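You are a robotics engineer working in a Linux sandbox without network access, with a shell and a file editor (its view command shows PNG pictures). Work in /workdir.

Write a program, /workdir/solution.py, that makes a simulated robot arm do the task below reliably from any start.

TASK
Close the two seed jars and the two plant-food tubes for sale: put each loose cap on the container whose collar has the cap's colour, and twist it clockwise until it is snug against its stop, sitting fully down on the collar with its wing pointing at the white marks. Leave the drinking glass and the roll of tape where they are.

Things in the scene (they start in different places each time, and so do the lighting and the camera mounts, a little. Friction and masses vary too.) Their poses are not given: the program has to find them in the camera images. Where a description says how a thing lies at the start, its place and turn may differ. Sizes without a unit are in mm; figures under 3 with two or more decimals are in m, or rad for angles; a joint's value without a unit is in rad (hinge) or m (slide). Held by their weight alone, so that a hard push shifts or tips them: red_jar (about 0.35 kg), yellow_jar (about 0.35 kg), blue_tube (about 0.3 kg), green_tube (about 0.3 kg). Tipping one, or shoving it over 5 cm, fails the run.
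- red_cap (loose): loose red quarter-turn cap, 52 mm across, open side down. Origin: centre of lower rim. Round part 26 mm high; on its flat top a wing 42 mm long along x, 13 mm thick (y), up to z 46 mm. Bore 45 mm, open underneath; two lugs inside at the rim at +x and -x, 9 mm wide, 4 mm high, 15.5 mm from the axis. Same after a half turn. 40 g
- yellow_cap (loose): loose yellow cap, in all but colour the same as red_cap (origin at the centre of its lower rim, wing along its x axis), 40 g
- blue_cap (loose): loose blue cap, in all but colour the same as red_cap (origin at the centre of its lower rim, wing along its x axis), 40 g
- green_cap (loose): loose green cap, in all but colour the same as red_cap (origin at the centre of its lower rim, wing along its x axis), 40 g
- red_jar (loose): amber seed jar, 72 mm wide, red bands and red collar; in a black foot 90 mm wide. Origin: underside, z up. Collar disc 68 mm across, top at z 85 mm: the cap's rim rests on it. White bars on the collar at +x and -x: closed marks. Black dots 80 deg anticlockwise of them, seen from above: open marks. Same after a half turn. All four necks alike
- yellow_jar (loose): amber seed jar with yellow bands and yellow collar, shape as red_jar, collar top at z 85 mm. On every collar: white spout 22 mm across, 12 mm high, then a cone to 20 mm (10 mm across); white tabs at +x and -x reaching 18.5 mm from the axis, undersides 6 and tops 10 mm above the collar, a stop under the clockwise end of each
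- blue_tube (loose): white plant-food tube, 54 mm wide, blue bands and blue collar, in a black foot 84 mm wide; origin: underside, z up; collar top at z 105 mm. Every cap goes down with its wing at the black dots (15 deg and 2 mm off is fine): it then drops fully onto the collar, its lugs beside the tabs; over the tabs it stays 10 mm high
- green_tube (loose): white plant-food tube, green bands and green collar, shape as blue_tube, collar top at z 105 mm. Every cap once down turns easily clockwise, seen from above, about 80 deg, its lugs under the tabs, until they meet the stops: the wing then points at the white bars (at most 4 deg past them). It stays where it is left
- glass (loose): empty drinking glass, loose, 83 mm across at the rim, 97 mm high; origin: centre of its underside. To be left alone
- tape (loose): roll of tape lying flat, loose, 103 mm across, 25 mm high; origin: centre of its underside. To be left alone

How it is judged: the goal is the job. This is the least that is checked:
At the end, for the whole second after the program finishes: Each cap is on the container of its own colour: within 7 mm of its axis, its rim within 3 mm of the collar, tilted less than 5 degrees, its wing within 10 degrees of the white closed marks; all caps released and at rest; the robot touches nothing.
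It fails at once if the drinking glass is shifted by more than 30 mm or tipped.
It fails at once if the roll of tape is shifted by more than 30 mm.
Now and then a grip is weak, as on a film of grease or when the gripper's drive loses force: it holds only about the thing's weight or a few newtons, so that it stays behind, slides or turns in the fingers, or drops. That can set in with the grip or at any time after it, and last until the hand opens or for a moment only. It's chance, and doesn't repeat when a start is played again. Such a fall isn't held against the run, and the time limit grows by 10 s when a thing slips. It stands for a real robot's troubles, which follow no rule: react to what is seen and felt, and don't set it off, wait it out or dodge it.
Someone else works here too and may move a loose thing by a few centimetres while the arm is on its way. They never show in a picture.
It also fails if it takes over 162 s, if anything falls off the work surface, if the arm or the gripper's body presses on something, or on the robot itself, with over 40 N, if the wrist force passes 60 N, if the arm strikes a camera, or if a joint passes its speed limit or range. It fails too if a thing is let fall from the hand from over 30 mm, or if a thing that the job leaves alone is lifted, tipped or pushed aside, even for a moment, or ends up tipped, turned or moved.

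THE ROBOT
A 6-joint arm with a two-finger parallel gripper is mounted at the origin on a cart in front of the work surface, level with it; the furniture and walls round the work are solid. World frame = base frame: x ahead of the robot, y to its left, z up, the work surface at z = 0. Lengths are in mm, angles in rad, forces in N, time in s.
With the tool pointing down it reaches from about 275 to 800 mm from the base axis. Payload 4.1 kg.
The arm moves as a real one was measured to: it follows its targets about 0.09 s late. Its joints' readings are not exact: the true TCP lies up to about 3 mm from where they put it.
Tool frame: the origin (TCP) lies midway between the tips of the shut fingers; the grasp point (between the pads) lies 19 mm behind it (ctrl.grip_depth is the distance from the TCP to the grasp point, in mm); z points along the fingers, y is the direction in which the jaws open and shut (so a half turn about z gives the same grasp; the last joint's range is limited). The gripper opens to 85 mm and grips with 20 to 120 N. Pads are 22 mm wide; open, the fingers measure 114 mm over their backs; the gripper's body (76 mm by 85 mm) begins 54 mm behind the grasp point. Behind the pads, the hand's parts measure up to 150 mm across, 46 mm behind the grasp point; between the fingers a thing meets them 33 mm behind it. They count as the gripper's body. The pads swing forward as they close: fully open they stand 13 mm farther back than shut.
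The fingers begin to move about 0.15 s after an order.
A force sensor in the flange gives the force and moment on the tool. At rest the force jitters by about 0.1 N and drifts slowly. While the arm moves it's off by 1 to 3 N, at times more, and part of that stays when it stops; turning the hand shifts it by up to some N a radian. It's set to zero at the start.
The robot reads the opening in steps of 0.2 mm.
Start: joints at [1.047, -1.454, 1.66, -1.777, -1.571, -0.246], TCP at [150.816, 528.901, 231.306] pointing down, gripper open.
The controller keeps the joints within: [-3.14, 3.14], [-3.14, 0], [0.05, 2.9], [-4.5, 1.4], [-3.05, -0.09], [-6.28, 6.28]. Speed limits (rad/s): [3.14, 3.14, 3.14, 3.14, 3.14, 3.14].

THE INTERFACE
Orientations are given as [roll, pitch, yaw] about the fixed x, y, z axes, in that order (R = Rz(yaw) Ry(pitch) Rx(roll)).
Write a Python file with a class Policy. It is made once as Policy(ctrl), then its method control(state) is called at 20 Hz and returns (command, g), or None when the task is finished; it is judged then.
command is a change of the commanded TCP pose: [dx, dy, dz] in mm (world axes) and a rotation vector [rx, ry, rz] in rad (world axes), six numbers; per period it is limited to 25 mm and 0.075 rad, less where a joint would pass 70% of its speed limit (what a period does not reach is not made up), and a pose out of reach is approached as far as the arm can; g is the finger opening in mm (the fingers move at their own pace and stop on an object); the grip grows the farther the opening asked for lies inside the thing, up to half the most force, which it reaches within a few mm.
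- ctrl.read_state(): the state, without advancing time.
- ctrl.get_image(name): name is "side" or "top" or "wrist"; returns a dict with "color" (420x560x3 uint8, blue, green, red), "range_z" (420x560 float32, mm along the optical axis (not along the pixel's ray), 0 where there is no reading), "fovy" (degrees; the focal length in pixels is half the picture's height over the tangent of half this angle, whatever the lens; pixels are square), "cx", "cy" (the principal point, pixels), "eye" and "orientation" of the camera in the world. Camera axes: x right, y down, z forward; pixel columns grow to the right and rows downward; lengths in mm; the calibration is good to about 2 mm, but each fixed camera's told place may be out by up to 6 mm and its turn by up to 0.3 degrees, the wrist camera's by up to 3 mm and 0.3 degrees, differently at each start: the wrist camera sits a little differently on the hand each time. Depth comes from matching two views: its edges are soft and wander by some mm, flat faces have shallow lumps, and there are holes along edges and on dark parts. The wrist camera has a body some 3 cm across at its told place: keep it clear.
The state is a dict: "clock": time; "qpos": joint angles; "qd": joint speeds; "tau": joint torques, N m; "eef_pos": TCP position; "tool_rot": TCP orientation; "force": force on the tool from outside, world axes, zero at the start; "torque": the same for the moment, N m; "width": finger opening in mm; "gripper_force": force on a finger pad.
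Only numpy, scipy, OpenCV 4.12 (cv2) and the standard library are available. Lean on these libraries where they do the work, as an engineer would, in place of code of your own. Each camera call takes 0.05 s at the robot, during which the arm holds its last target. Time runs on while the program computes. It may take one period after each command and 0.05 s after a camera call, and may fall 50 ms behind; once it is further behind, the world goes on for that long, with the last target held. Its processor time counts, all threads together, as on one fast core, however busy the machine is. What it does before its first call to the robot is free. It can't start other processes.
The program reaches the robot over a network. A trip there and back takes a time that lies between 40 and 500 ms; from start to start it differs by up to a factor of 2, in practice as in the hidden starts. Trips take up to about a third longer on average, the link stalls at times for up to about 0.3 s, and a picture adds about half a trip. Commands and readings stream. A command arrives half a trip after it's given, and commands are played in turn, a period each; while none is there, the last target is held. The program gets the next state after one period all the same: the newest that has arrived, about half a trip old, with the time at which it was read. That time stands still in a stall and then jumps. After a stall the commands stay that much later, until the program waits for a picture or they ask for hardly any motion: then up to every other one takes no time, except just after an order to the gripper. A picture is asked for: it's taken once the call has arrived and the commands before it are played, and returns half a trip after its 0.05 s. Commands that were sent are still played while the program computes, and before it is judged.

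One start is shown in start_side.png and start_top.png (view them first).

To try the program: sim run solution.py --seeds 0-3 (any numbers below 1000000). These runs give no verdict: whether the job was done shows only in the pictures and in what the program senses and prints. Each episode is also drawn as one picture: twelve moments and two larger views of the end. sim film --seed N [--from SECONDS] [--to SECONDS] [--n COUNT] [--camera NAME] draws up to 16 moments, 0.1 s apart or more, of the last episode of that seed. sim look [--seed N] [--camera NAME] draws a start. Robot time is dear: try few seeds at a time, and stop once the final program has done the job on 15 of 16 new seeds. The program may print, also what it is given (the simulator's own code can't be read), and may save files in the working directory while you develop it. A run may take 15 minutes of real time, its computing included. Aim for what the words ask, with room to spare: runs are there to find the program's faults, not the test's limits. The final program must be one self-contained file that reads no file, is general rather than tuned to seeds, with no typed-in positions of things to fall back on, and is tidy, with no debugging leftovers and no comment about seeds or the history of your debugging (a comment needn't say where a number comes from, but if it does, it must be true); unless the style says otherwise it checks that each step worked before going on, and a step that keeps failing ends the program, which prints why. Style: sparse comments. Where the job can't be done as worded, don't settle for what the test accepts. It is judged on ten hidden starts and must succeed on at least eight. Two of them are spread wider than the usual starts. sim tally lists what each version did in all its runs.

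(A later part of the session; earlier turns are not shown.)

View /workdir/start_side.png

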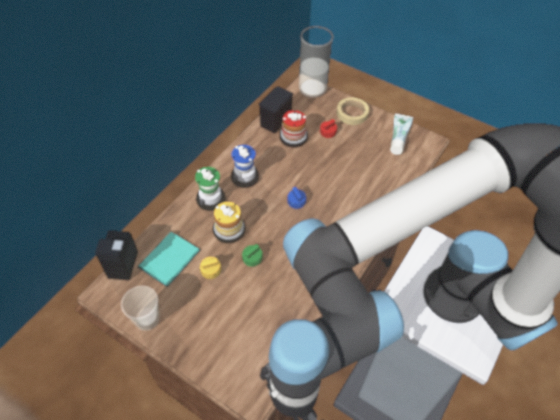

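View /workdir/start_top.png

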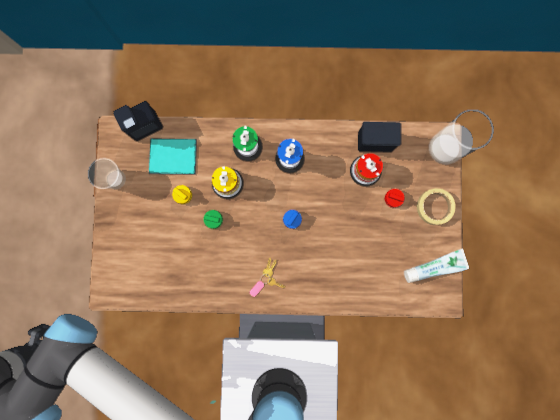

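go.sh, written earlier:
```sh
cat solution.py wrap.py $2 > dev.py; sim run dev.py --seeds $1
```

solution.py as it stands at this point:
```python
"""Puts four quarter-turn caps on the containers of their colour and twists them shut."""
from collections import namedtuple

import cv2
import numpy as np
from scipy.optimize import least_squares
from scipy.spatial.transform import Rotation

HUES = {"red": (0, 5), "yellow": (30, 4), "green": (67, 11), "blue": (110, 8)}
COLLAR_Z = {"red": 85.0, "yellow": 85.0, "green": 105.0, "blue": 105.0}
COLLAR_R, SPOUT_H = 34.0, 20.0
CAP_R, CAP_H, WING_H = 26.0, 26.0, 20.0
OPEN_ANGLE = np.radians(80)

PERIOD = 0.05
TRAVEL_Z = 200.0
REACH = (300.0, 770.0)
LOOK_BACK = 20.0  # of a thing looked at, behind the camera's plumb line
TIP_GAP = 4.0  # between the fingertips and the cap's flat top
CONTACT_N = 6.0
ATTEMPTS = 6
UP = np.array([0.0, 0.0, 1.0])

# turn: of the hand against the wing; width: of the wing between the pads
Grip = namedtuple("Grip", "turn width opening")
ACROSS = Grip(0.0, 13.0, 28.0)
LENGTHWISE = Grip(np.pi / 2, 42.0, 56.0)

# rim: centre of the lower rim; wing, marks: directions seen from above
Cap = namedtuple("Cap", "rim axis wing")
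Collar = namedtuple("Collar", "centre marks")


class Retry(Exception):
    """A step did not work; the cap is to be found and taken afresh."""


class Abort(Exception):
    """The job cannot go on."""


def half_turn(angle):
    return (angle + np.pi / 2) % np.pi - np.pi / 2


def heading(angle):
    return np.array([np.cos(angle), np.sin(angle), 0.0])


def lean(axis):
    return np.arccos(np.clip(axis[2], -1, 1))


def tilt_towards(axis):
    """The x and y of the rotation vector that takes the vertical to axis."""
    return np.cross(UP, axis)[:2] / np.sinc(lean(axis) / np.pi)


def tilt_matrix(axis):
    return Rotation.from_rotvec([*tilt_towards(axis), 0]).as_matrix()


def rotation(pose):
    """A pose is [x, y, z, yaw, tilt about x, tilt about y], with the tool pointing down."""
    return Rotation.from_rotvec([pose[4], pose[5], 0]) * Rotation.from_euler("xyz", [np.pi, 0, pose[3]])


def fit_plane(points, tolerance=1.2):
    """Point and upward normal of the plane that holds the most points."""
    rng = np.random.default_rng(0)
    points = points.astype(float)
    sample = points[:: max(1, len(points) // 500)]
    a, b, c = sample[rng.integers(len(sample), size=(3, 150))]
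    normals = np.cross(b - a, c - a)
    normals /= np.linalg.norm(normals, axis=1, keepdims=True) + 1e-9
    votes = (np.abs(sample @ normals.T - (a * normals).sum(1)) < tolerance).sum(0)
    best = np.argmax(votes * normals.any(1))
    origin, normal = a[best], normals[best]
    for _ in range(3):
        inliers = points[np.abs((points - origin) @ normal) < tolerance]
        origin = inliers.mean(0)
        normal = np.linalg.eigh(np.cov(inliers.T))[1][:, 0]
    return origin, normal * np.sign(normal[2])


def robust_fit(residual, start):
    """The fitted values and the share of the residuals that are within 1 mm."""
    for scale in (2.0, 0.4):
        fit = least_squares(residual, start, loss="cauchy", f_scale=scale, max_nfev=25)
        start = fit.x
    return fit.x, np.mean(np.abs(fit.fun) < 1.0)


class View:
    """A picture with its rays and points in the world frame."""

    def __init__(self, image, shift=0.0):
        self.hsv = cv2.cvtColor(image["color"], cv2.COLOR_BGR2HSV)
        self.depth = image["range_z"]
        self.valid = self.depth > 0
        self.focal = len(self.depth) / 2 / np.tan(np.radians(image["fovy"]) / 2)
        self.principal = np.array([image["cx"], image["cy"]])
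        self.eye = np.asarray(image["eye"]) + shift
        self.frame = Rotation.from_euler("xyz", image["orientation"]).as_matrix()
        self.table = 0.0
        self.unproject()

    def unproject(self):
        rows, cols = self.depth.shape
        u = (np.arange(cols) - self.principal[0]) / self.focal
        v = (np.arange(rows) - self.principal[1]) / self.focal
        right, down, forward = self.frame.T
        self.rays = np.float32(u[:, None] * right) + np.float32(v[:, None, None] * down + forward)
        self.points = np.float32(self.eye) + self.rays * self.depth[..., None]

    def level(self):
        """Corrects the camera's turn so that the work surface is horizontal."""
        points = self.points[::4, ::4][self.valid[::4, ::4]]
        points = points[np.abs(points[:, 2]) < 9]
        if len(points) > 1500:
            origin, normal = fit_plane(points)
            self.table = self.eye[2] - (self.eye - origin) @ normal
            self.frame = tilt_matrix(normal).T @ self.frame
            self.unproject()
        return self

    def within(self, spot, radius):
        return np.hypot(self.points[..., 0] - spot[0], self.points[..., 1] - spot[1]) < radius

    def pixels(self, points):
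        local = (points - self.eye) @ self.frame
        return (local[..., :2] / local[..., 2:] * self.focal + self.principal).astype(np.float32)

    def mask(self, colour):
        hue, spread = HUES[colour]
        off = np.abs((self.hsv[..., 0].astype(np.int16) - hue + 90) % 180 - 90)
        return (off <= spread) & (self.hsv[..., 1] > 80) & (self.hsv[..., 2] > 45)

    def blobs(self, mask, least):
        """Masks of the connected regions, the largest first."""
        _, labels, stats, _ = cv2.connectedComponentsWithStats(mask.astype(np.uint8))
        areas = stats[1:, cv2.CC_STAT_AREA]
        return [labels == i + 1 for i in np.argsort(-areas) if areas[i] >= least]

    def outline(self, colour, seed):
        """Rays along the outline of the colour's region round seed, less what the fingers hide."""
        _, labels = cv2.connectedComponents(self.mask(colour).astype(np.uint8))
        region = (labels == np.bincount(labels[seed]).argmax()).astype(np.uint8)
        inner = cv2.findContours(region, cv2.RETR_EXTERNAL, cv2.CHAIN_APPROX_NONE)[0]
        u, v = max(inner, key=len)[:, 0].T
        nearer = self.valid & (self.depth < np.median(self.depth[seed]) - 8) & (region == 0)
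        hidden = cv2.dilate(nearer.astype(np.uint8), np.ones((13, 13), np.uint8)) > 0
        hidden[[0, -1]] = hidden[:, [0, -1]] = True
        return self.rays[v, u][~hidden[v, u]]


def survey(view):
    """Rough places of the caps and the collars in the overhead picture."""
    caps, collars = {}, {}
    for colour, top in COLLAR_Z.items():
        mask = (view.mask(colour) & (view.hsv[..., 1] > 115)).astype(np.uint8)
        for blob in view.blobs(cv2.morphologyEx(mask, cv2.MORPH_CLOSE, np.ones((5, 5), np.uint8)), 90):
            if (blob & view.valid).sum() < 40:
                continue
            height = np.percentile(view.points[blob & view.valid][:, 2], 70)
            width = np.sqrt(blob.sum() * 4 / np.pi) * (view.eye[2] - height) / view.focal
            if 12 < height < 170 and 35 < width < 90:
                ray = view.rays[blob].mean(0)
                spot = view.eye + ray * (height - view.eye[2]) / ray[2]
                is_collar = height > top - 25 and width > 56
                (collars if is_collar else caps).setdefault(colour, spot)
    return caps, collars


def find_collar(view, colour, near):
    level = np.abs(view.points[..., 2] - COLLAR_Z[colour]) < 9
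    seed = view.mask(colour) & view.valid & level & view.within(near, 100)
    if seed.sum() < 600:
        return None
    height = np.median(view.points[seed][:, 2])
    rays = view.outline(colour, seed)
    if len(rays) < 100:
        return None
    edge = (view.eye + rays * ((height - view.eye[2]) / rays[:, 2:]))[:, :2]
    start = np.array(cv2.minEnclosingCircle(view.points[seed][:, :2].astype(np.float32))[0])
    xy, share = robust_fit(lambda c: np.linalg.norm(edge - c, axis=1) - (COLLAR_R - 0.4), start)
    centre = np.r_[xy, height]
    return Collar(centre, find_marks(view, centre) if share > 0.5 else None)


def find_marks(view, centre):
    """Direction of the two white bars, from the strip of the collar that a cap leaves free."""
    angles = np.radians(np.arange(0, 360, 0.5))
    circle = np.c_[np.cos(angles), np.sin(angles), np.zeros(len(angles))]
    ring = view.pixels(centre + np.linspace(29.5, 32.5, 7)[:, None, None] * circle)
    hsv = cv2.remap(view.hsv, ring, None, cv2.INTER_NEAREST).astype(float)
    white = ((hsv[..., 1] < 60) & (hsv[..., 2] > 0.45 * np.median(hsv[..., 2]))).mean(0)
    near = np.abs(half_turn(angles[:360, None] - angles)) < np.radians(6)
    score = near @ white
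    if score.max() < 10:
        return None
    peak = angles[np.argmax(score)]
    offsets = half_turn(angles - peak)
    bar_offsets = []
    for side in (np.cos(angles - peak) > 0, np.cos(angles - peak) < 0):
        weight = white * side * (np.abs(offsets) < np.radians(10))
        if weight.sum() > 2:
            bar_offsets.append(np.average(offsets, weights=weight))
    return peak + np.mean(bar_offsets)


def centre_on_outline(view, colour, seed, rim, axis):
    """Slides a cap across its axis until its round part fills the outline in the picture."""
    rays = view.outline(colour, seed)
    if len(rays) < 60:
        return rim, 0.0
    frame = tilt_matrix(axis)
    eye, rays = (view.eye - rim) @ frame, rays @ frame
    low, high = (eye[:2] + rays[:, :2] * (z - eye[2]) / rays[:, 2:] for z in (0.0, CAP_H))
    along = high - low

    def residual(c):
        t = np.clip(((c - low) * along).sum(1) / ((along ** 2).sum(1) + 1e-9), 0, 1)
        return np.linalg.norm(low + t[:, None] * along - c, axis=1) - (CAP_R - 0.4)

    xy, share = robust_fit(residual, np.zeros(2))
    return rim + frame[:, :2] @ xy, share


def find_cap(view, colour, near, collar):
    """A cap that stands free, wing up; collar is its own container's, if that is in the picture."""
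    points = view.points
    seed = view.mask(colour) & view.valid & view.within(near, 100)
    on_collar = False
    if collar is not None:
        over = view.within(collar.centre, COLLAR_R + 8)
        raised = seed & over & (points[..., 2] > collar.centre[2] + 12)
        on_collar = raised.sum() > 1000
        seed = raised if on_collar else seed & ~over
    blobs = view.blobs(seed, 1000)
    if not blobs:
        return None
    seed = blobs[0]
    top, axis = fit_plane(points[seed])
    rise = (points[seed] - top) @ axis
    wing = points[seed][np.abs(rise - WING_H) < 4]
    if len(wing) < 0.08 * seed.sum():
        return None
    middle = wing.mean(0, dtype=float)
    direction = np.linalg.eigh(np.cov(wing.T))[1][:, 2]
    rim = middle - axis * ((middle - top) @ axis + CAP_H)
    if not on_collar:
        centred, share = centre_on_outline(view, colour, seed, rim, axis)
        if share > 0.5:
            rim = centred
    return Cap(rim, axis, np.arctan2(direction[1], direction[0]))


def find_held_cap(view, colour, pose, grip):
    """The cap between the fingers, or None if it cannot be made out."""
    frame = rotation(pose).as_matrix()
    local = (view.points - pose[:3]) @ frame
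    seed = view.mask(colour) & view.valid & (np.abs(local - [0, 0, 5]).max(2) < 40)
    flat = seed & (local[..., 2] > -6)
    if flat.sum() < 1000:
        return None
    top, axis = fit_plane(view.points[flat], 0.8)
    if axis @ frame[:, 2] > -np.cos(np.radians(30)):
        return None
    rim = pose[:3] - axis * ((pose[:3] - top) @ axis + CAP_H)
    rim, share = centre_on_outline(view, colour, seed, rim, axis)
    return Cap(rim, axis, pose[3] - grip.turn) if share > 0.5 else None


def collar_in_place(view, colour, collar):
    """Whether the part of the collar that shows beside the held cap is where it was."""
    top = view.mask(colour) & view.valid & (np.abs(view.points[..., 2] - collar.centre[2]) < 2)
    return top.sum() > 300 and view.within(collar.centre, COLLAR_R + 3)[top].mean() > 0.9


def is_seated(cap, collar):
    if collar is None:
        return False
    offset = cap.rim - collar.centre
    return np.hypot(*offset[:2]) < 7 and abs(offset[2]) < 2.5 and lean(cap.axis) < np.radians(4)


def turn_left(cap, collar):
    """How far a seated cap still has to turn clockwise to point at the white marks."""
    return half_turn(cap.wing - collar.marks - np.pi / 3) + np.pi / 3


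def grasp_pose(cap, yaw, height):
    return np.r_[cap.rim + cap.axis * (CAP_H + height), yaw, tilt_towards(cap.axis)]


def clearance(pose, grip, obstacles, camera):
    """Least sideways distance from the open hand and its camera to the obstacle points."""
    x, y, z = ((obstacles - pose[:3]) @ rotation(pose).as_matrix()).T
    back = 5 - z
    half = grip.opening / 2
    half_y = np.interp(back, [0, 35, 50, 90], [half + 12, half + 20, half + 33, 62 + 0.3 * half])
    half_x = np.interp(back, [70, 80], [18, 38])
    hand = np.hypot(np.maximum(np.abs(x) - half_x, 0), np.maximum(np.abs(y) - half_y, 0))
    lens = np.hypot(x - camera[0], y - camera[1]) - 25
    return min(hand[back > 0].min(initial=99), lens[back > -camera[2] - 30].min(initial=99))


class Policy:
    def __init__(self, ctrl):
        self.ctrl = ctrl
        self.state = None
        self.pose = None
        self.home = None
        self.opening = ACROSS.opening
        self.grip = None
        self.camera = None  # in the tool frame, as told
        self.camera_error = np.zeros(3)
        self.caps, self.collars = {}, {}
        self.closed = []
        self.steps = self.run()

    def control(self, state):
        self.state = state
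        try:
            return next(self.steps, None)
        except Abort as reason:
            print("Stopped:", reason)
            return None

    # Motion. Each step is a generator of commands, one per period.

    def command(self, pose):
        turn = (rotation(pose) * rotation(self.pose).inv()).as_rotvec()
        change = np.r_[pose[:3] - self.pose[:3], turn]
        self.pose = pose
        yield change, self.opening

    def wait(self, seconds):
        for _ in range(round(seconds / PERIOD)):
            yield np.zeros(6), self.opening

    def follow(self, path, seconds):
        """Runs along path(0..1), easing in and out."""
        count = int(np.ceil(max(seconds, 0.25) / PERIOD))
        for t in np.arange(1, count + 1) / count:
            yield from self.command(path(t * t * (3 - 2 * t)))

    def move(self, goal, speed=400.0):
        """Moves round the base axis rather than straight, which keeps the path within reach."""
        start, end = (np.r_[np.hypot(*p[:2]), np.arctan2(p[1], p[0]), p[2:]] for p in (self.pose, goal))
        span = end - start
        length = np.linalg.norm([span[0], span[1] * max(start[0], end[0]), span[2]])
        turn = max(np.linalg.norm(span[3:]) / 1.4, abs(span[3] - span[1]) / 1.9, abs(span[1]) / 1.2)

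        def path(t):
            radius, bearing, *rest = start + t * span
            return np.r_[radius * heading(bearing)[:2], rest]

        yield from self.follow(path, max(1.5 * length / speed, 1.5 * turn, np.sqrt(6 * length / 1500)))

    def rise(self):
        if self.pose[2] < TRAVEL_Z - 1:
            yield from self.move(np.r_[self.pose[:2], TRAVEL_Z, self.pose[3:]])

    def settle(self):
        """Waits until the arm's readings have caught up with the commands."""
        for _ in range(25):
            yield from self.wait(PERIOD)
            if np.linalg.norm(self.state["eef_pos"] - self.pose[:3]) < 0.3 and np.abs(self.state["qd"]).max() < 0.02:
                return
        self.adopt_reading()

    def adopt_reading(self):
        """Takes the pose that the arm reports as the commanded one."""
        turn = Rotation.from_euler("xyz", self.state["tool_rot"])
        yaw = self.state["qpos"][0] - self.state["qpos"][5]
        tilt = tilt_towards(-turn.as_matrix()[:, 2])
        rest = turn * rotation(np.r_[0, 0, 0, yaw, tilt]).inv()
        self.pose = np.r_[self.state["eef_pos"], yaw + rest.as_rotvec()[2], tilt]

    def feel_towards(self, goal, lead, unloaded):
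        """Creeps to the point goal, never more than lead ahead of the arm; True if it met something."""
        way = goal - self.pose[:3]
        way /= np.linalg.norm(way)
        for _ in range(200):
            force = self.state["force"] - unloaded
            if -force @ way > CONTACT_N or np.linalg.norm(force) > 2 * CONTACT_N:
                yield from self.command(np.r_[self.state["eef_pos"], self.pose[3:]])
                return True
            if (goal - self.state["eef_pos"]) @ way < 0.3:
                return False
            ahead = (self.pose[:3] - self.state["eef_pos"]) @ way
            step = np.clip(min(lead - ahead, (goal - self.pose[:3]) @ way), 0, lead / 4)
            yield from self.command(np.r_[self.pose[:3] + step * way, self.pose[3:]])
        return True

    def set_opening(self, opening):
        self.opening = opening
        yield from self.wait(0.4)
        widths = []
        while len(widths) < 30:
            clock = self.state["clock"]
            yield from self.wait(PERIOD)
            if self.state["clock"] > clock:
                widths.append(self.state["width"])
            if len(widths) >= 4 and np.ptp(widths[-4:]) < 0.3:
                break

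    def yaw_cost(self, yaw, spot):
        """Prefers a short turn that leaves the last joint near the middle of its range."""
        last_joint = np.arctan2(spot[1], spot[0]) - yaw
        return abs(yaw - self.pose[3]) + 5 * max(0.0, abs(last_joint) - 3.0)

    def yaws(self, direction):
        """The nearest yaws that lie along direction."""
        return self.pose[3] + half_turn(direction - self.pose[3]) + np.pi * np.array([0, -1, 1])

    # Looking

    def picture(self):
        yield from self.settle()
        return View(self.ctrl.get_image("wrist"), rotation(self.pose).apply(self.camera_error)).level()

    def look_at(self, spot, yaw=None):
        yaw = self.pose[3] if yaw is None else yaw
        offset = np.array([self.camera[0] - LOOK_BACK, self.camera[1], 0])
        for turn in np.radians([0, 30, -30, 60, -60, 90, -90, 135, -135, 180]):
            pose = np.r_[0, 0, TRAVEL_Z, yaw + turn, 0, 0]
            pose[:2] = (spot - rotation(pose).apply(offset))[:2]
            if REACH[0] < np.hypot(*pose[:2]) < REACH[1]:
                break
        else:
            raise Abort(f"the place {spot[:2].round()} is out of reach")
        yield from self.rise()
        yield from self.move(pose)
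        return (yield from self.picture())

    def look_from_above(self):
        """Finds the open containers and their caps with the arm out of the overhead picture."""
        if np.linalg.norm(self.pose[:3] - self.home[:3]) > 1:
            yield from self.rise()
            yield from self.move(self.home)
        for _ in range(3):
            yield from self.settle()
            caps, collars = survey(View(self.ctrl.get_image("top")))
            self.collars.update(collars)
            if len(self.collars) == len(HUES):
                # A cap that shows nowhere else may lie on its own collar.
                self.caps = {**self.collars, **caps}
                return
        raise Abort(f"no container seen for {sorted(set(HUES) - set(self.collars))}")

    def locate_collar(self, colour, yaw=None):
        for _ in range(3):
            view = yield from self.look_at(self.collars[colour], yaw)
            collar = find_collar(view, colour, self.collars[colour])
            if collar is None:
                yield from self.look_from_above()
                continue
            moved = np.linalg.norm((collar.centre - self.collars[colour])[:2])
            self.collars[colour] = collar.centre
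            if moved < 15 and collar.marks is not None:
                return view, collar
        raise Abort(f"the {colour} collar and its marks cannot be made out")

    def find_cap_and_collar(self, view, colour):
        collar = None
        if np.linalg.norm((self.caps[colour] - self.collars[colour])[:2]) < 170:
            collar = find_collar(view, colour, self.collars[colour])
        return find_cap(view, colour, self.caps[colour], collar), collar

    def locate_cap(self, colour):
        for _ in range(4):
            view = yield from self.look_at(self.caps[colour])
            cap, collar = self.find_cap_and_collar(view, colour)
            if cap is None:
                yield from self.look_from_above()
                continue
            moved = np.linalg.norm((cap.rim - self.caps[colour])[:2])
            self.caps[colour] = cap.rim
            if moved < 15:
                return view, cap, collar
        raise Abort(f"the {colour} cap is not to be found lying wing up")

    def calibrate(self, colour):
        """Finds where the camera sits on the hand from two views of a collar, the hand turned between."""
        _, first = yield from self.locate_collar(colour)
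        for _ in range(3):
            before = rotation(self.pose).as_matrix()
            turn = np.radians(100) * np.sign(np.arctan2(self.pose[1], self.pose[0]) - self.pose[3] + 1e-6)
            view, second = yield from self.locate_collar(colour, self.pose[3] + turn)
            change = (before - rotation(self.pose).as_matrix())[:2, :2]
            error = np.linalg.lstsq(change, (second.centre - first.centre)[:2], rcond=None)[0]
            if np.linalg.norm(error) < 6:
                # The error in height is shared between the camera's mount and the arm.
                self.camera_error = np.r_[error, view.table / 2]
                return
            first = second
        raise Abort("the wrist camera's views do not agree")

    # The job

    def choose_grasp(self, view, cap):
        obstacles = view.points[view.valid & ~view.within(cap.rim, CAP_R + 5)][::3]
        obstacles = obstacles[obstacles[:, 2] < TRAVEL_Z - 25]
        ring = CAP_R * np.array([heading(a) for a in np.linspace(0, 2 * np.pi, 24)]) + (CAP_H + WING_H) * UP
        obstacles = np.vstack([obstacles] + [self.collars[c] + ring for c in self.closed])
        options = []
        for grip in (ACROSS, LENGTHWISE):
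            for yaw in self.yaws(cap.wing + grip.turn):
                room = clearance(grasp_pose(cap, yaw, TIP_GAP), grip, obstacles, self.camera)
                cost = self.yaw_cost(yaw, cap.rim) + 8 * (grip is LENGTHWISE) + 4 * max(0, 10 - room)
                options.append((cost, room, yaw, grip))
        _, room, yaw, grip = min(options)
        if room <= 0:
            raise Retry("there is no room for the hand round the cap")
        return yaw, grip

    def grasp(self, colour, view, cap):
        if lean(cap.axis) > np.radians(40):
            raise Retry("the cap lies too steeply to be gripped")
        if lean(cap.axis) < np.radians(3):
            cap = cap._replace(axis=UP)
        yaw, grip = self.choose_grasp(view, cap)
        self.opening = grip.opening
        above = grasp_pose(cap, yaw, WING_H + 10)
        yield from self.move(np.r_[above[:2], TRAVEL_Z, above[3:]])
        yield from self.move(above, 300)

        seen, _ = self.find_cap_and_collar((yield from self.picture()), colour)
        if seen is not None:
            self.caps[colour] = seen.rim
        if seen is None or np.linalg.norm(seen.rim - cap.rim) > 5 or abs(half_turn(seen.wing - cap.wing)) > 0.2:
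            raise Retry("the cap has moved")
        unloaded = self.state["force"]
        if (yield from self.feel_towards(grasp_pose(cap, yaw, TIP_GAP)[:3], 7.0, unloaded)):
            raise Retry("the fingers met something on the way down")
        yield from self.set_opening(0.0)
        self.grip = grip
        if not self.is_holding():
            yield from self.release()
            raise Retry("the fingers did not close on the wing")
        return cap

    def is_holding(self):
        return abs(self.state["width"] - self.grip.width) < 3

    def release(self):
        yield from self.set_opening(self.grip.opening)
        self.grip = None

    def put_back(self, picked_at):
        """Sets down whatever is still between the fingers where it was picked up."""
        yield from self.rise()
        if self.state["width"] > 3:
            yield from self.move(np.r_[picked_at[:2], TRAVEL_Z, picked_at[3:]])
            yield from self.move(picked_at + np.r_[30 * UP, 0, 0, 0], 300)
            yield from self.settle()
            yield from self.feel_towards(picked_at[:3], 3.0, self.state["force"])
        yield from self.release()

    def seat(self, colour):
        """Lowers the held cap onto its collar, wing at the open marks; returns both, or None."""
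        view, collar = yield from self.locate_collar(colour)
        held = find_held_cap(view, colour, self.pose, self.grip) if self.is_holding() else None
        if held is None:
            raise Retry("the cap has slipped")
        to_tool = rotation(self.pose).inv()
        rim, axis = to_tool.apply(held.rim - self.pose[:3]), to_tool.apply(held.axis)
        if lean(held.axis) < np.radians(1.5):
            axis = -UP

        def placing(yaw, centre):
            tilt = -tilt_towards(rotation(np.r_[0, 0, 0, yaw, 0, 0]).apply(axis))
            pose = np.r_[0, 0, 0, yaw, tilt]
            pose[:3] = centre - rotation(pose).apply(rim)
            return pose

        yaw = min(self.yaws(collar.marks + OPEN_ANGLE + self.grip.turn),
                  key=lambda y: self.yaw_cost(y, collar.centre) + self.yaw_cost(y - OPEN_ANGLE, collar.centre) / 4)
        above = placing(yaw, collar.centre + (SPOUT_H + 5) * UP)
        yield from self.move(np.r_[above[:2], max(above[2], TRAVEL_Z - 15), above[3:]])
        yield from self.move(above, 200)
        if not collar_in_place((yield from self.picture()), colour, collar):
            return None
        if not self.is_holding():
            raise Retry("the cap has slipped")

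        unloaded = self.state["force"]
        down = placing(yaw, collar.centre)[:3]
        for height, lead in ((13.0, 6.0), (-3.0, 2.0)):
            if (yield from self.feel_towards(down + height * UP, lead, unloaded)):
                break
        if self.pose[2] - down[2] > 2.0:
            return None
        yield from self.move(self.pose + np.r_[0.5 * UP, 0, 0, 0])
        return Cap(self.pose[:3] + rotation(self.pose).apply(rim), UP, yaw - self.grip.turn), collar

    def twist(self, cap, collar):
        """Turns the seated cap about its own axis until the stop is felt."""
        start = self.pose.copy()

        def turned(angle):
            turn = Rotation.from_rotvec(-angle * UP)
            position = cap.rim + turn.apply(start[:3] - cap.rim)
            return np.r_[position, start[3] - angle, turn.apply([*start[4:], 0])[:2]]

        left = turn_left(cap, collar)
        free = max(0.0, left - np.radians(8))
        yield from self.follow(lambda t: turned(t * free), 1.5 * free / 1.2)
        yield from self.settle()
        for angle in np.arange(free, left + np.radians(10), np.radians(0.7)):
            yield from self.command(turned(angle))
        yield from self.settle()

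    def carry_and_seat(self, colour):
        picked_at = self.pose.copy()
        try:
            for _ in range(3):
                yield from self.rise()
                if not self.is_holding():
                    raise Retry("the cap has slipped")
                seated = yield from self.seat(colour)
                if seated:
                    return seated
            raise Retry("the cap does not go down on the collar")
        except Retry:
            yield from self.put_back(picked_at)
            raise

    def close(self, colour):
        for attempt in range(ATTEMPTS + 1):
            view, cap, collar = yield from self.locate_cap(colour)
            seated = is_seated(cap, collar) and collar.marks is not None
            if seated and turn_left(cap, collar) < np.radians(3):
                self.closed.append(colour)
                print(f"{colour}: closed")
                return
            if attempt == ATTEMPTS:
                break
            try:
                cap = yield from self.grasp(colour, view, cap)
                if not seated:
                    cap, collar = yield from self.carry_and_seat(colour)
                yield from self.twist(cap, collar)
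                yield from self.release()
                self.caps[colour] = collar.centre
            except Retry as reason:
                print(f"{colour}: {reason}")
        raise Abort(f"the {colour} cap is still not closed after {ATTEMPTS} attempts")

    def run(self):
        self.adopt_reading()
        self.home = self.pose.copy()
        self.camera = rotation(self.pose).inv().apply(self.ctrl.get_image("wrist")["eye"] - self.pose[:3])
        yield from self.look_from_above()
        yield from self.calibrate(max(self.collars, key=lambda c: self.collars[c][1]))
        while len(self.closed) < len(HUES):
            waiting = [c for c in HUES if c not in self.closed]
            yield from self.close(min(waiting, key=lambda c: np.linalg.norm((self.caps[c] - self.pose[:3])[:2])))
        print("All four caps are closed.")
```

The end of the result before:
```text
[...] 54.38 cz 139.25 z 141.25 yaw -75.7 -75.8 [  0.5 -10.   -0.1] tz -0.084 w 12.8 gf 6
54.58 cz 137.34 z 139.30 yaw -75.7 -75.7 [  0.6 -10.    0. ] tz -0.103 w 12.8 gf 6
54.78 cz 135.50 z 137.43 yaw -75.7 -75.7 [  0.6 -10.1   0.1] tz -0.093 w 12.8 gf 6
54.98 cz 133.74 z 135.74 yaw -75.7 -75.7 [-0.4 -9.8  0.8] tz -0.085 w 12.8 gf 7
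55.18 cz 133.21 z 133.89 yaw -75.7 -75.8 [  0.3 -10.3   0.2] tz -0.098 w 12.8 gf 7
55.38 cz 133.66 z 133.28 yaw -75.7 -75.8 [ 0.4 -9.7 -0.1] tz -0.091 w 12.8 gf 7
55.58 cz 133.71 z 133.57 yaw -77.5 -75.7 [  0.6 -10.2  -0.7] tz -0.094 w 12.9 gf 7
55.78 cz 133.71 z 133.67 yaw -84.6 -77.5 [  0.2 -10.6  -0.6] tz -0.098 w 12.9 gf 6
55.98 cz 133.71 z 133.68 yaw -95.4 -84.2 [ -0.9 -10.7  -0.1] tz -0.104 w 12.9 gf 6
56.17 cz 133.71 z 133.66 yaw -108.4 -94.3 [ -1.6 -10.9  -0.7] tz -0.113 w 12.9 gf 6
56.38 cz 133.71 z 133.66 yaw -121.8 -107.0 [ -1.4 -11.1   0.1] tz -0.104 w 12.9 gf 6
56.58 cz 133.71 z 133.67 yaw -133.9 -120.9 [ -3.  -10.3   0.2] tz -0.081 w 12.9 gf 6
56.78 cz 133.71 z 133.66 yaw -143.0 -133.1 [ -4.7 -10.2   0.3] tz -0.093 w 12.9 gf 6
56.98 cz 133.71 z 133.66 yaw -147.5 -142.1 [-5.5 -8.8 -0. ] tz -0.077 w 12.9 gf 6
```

```bash
cd /workdir; python3 - <<'E'
s=open('solution.py').read()
def R(a,b):
    global s
    assert s.count(a)==1,a
    s=s.replace(a,b)
R('"red": (0, 5), "yellow": (30, 4), "green": (67, 11), "blue": (110, 8)','"red": (0, 6), "yellow": (30, 8), "green": (67, 14), "blue": (110, 10)')
R("return (off <= spread) & (self.hsv[..., 1] > 80) & (self.hsv[..., 2] > 45)","return (off <= spread) & (self.hsv[..., 1] > 75 + 60 * (off / spread) ** 2) & (self.hsv[..., 2] > 45)")
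R('''        obstacles = view.points[view.valid & ~view.within(cap.rim, CAP_R + 5)][::3]
        obstacles = obstacles[obstacles[:, 2] < TRAVEL_Z - 25]
''','''        hand = grow(view.valid & (view.points[..., 2] > TRAVEL_Z - 15), 12)
        raised = view.valid & (view.points[..., 2] > CAP_H - 10)
        obstacles = view.points[raised & ~hand & ~view.within(cap.rim, CAP_R + 5)][::2]
''')
R("hidden = cv2.dilate(nearer.astype(np.uint8), np.ones((13, 13), np.uint8)) > 0","hidden = grow(nearer, 6)")
R('''def fit_plane(''','''def grow(mask, pixels):
    return cv2.dilate(mask.astype(np.uint8), np.ones((2 * pixels + 1,) * 2, np.uint8)) > 0


def fit_plane(''')
R("TIP_GAP)[:3], 7.0, unloaded","TIP_GAP)[:3], 5.0, unloaded")
R("((13.0, 6.0), (-3.0, 2.0))","((13.0, 5.0), (-3.0, 2.0))")
R('''        yield from self.set_opening(0.0)
        self.grip = grip
        if not self.is_holding():
            yield from self.release()
            raise Retry("the fingers did not close on the wing")
        return cap
''','''        self.grip = grip
        for _ in range(2):
            yield from self.set_opening(0.0)
            if self.is_holding() and self.state["gripper_force"] > FIRM_N:
                return cap
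            yield from self.set_opening(grip.opening)
        raise Retry("the fingers get no firm hold of the wing")
''')
R("CONTACT_N = 6.0\n","CONTACT_N = 6.0\nFIRM_N = 20.0\nOVERTURN = np.radians(7)  # past the white marks: enough to reach the stop\n")
R('''        """Turns the seated cap about its own axis until the stop is felt."""''','''        """Turns the seated cap about its own axis, slowly into the stop, where the container gives way."""''')
R("left + np.radians(10), np.radians(0.7)","left + OVERTURN, np.radians(0.7)")
R('''            yield from self.move(self.home)
''','''            swing = np.arctan2(self.home[1], self.home[0]) - np.arctan2(self.pose[1], self.pose[0])
            yield from self.move(np.r_[self.home[:3], self.pose[3] + swing, 0, 0], 500)
''')
open('solution.py','w').write(s)
E
sh go.sh 1-4
```

```text
seed 1: ran (81.13 s, 0.06 s of it while the program computed)
  peaks (forces smoothed over 0.04 s; joint_speed as a share of its limit): {'wrist_N': 25.49, 'joint_speed': 0.48}
  printed:
    5.3 cal [  76.48   15.39 -144.67] [0.47 3.02 1.19]
    6.5 cap red 5 [367.33 292.67   1.28] lean 1.5
    6.5 room [42.26 42.26 42.26  0.    0.    0.  ] 13.0
    14.3 held 7 (array([-0.54,  0.36, 29.72]), array([-0.13, -0.03])) 11.39 60
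    19.4 seat [ 0.07 -0.02  0.93]
    24.5 ON red 9 [0.85 0.84 0.2 ] lean 0.3 left -1.1 shift [-0.24  0.3  -0.1 ] spun -4.4
    red: closed
    25.7 cap yellow 10 [ 524.88 -214.28    1.45] lean 0.4
    32.8 held 12 (array([-0.82,  0.85, 29.88]), array([0.22, 0.4 ])) 11.39 61
    37.3 seat [ 0.05 -0.05  0.83]
    42.5 ON yellow 14 [-2.66  0.77  0.15] lean 0.4 left -3.8 shift [-0.68 -1.71 -0.11] spun -2.1
    yellow: closed
    43.6 cap green 15 [531.39 -61.07   1.09] lean 0.5
    43.6 room [13.79 13.79 13.79 33.19 33.19 33.19] 13.0
    52.0 held 17 (array([-1.23,  1.02, 29.44]), array([0.37, 0.63])) 11.39 60
    57.4 seat [-0.02  0.    0.93]
    62.4 ON green 19 [ 1.22 -0.18  0.08] lean 0.1 left -2.0 shift [0.21 0.41 0.08] spun -4.3
    green: closed
    63.9 cap blue 20 [452.59  -4.89   1.2 ] lean 0.2
    63.9 room [31.66 31.66 31.66  1.26  1.26  1.26] 13.0
    70.4 held 22 (array([-0.88,  0.29, 29.42]), array([-0.75,  0.21])) 11.39 60
    74.4 seat [ 0.06 -0.01  1.01]
    79.5 ON blue 24 [ 1.77 -0.44  0.07] lean 0.1 left -1.8 shift [-0.09 -0.35 -0.02] spun -4.4
    blue: closed
    All four caps are closed.
    /workdir/d/r4.pk
seed 2: ran (89.05 s, 0.07 s of it while the program computed)
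  peaks (forces smoothed over 0.04 s; joint_speed as a share of its limit): {'wrist_N': 22.16, 'joint_speed': 0.47}; upsets: ['red_cap was moved 19 mm at 9.0 s']
  printed:
    5.7 cal [  76.49   15.41 -144.68] [1.42 0.48 2.07]
    7.0 cap red 4 [520.67  62.99   1.8 ] lean 0.2
    7.0 room [ 0.    0.    0.   22.07 22.07 22.07] 42.0
    red: the cap has moved
    11.5 cap red 6 [537.39  53.69   1.57] lean 1.5
    11.5 room [ 0.    0.    0.   17.73 17.73 17.73] 42.0
    17.7 held 8 (array([ 0.18,  0.63, 30.91]), array([ 0.81, -0.27])) 40.120000000000005 60
    22.8 seat [ 0.2  -0.07  0.13]
    28.2 ON red 10 [-0.18 -0.41  0.01] lean 0.3 left -2.2 shift [ 0.48  0.26 -0.05] spun -5.5
    red: closed
    29.5 cap blue 11 [ 520.52 -182.51    1.59] lean 0.7
    35.9 held 13 (array([-1.41,  0.28, 30.76]), array([ 0.49, -0.6 ])) 11.39 61
    40.6 seat [0.02 0.   0.12]
    45.9 ON blue 15 [-0.45  0.19 -0.08] lean 0.3 left -0.2 shift [-0.89 -0.32  0.16] spun -4.8
    blue: closed
    47.3 cap green 16 [ 389.65 -229.71    1.44] lean 0.7
    47.3 room [34.24 34.24 34.24  4.13  4.13  4.13] 13.0
    53.7 held 18 (array([-1.59,  0.28, 30.71]), array([-0.26, -1.01])) 11.39 60
    59.9 seat [ 0.11 -0.1   0.24]
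    65.2 ON green 20 [-1.8  -0.23 -0.1 ] lean 0.2 left -1.2 shift [ 0.33 -0.53  0.01] spun -4.6
    green: closed
    68.4 cap yellow 21 [529.42 371.73   1.93] lean 0.7
    68.4 room [13.05 13.05 13.05  0.    0.    0.  ] 13.0
    75.8 held 23 (array([-1.23,  0.46, 30.9 ]), array([ 0.75, -0.17])) 11.39 61
    82.1 seat [0.18 0.01 0.01]
    87.4 ON yellow 25 [ 1.02 -0.61 -0.03] lean 0.3 left -0.3 shift [-0.51  0.52 -0.02] spun -4.7
    yellow: closed
    All four caps are closed.
    /workdir/d/r6.pk
seed 3: ran (88.0 s, 0.07 s of it while the program computed)
  peaks (forces smoothed over 0.04 s; joint_speed as a share of its limit): {'wrist_N': 23.7, 'joint_speed': 0.47}; upsets: ['red_cap was moved 25 mm at 24.6 s']
  printed:
    5.8 cal [  76.48   15.39 -144.67] [-1.18  0.35  2.33]
    7.2 cap blue 4 [452.29 193.58   2.77] lean 2.0
    14.4 held 6 (array([-1.33,  0.66, 31.4 ]), array([ 0.56, -0.51])) 11.22 60
    18.6 seat [ 0.04 -0.01  0.29]
    23.6 ON blue 8 [ 0.56 -1.07  0.9 ] lean 1.2 left -1.0 shift [-0.97 -1.08 -0.91] spun -4.9
    blue: closed
    25.0 cap yellow 9 [539.66 -80.4    2.32] lean 0.4
    25.0 room [ 6.18  6.18  6.18 28.04 28.04 28.04] 42.0
    33.4 held 11 (array([ 0.23,  0.67, 30.98]), array([ 0.04, -0.69])) 40.120000000000005 60
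    38.2 seat [ 0.17 -0.02  0.31]
    48.2 ON yellow 15 [ 1.19 -0.53  0.14] lean 0.1 left -2.1 shift [  3.48   6.75 -26.3 ] spun -3.9
    yellow: closed
    49.3 cap green 16 [438.66   4.54   2.16] lean 1.0
    49.3 room [ 33.98 -15.61 -15.61   3.21   3.21   3.21] 13.0
    58.0 held 18 (array([-1.18,  0.62, 30.98]), array([-0.22,  0.15])) 11.22 60
    62.8 seat [ 0.06 -0.02  0.24]
    68.1 ON green 20 [-1.12 -0.96  0.13] lean 0.3 left -1.6 shift [ 0.3  -0.22 -0.06] spun -4.7
    green: closed
    69.6 cap red 21 [ 384.03 -140.37    1.98] lean 1.1
    75.8 held 23 (array([-0.59,  0.43, 30.69]), array([-0.29, -0.51])) 11.39 60
    81.0 seat [-0.   0.   0.4]
    86.3 ON red 25 [-1.63 -0.37  0.07] lean 0.6 left -1.5 shift [ 0.09 -0.13  0.09] spun -4.1
    red: closed
    All four caps are closed.
    /workdir/d/r5.pk
seed 4: ran (67.46 s, 0.07 s of it while the program computed)
  peaks (forces smoothed over 0.04 s; joint_speed as a share of its limit): {'wrist_N': 17.84, 'joint_speed': 0.47}
  printed:
    5.4 cal [  76.49   15.39 -144.68] [-2.11  0.96  1.93]
    6.5 cap yellow 4 [537.43 223.09   1.58] lean 0.3
    6.5 room [25.79 25.79 25.79  0.    0.    0.  ] 13.0
    12.3 held 6 (array([-1.  ,  1.12, 31.83]), array([0.99, 0.07])) 11.39 61
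    16.6 seat [ 0.05 -0.02 -0.54]
    21.8 ON yellow 8 [-2.34  0.27 -0.12] lean 0.3 left -4.8 shift [-0.3  -1.7  -0.07] spun -2.4
    yellow: closed
    23.0 cap blue 9 [440.85  65.73   1.48] lean 0.3
    29.1 held 11 (array([-1.31,  0.4 , 32.12]), array([-0.48, -0.86])) 11.39 60
    33.7 seat [ 0.16  0.01 -0.5 ]
    38.9 ON blue 13 [-1.45  1.38 -0.38] lean 0.1 left -5.0 shift [-0.26 -1.12  0.23] spun -1.5
    blue: closed
    40.3 cap red 14 [454.67 -22.99   1.56] lean 0.5
    47.1 held 16 (array([-1.15,  1.  , 32.16]), array([-0.2 , -0.82])) 11.39 60
    51.5 seat [ 0.12 -0.06 -0.57]
    56.7 ON red 18 [-1.19  0.29 -0.21] lean 0.2 left -2.6 shift [-0.67 -0.81  0.13] spun -4.2
    red: closed
    58.1 cap green 19 [ 413.91 -234.62    1.38] lean 0.8
    Stopped: the green collar and its marks cannot be made out
    /workdir/d/r3.pk
seed 1 drawn, picture: /workdir/pics/film_7_1.png
seed 2 drawn, picture: /workdir/pics/film_7_2.png
seed 3 drawn, picture: /workdir/pics/film_7_3.png
seed 4 drawn, picture: /workdir/pics/film_7_4.png
4 run
```

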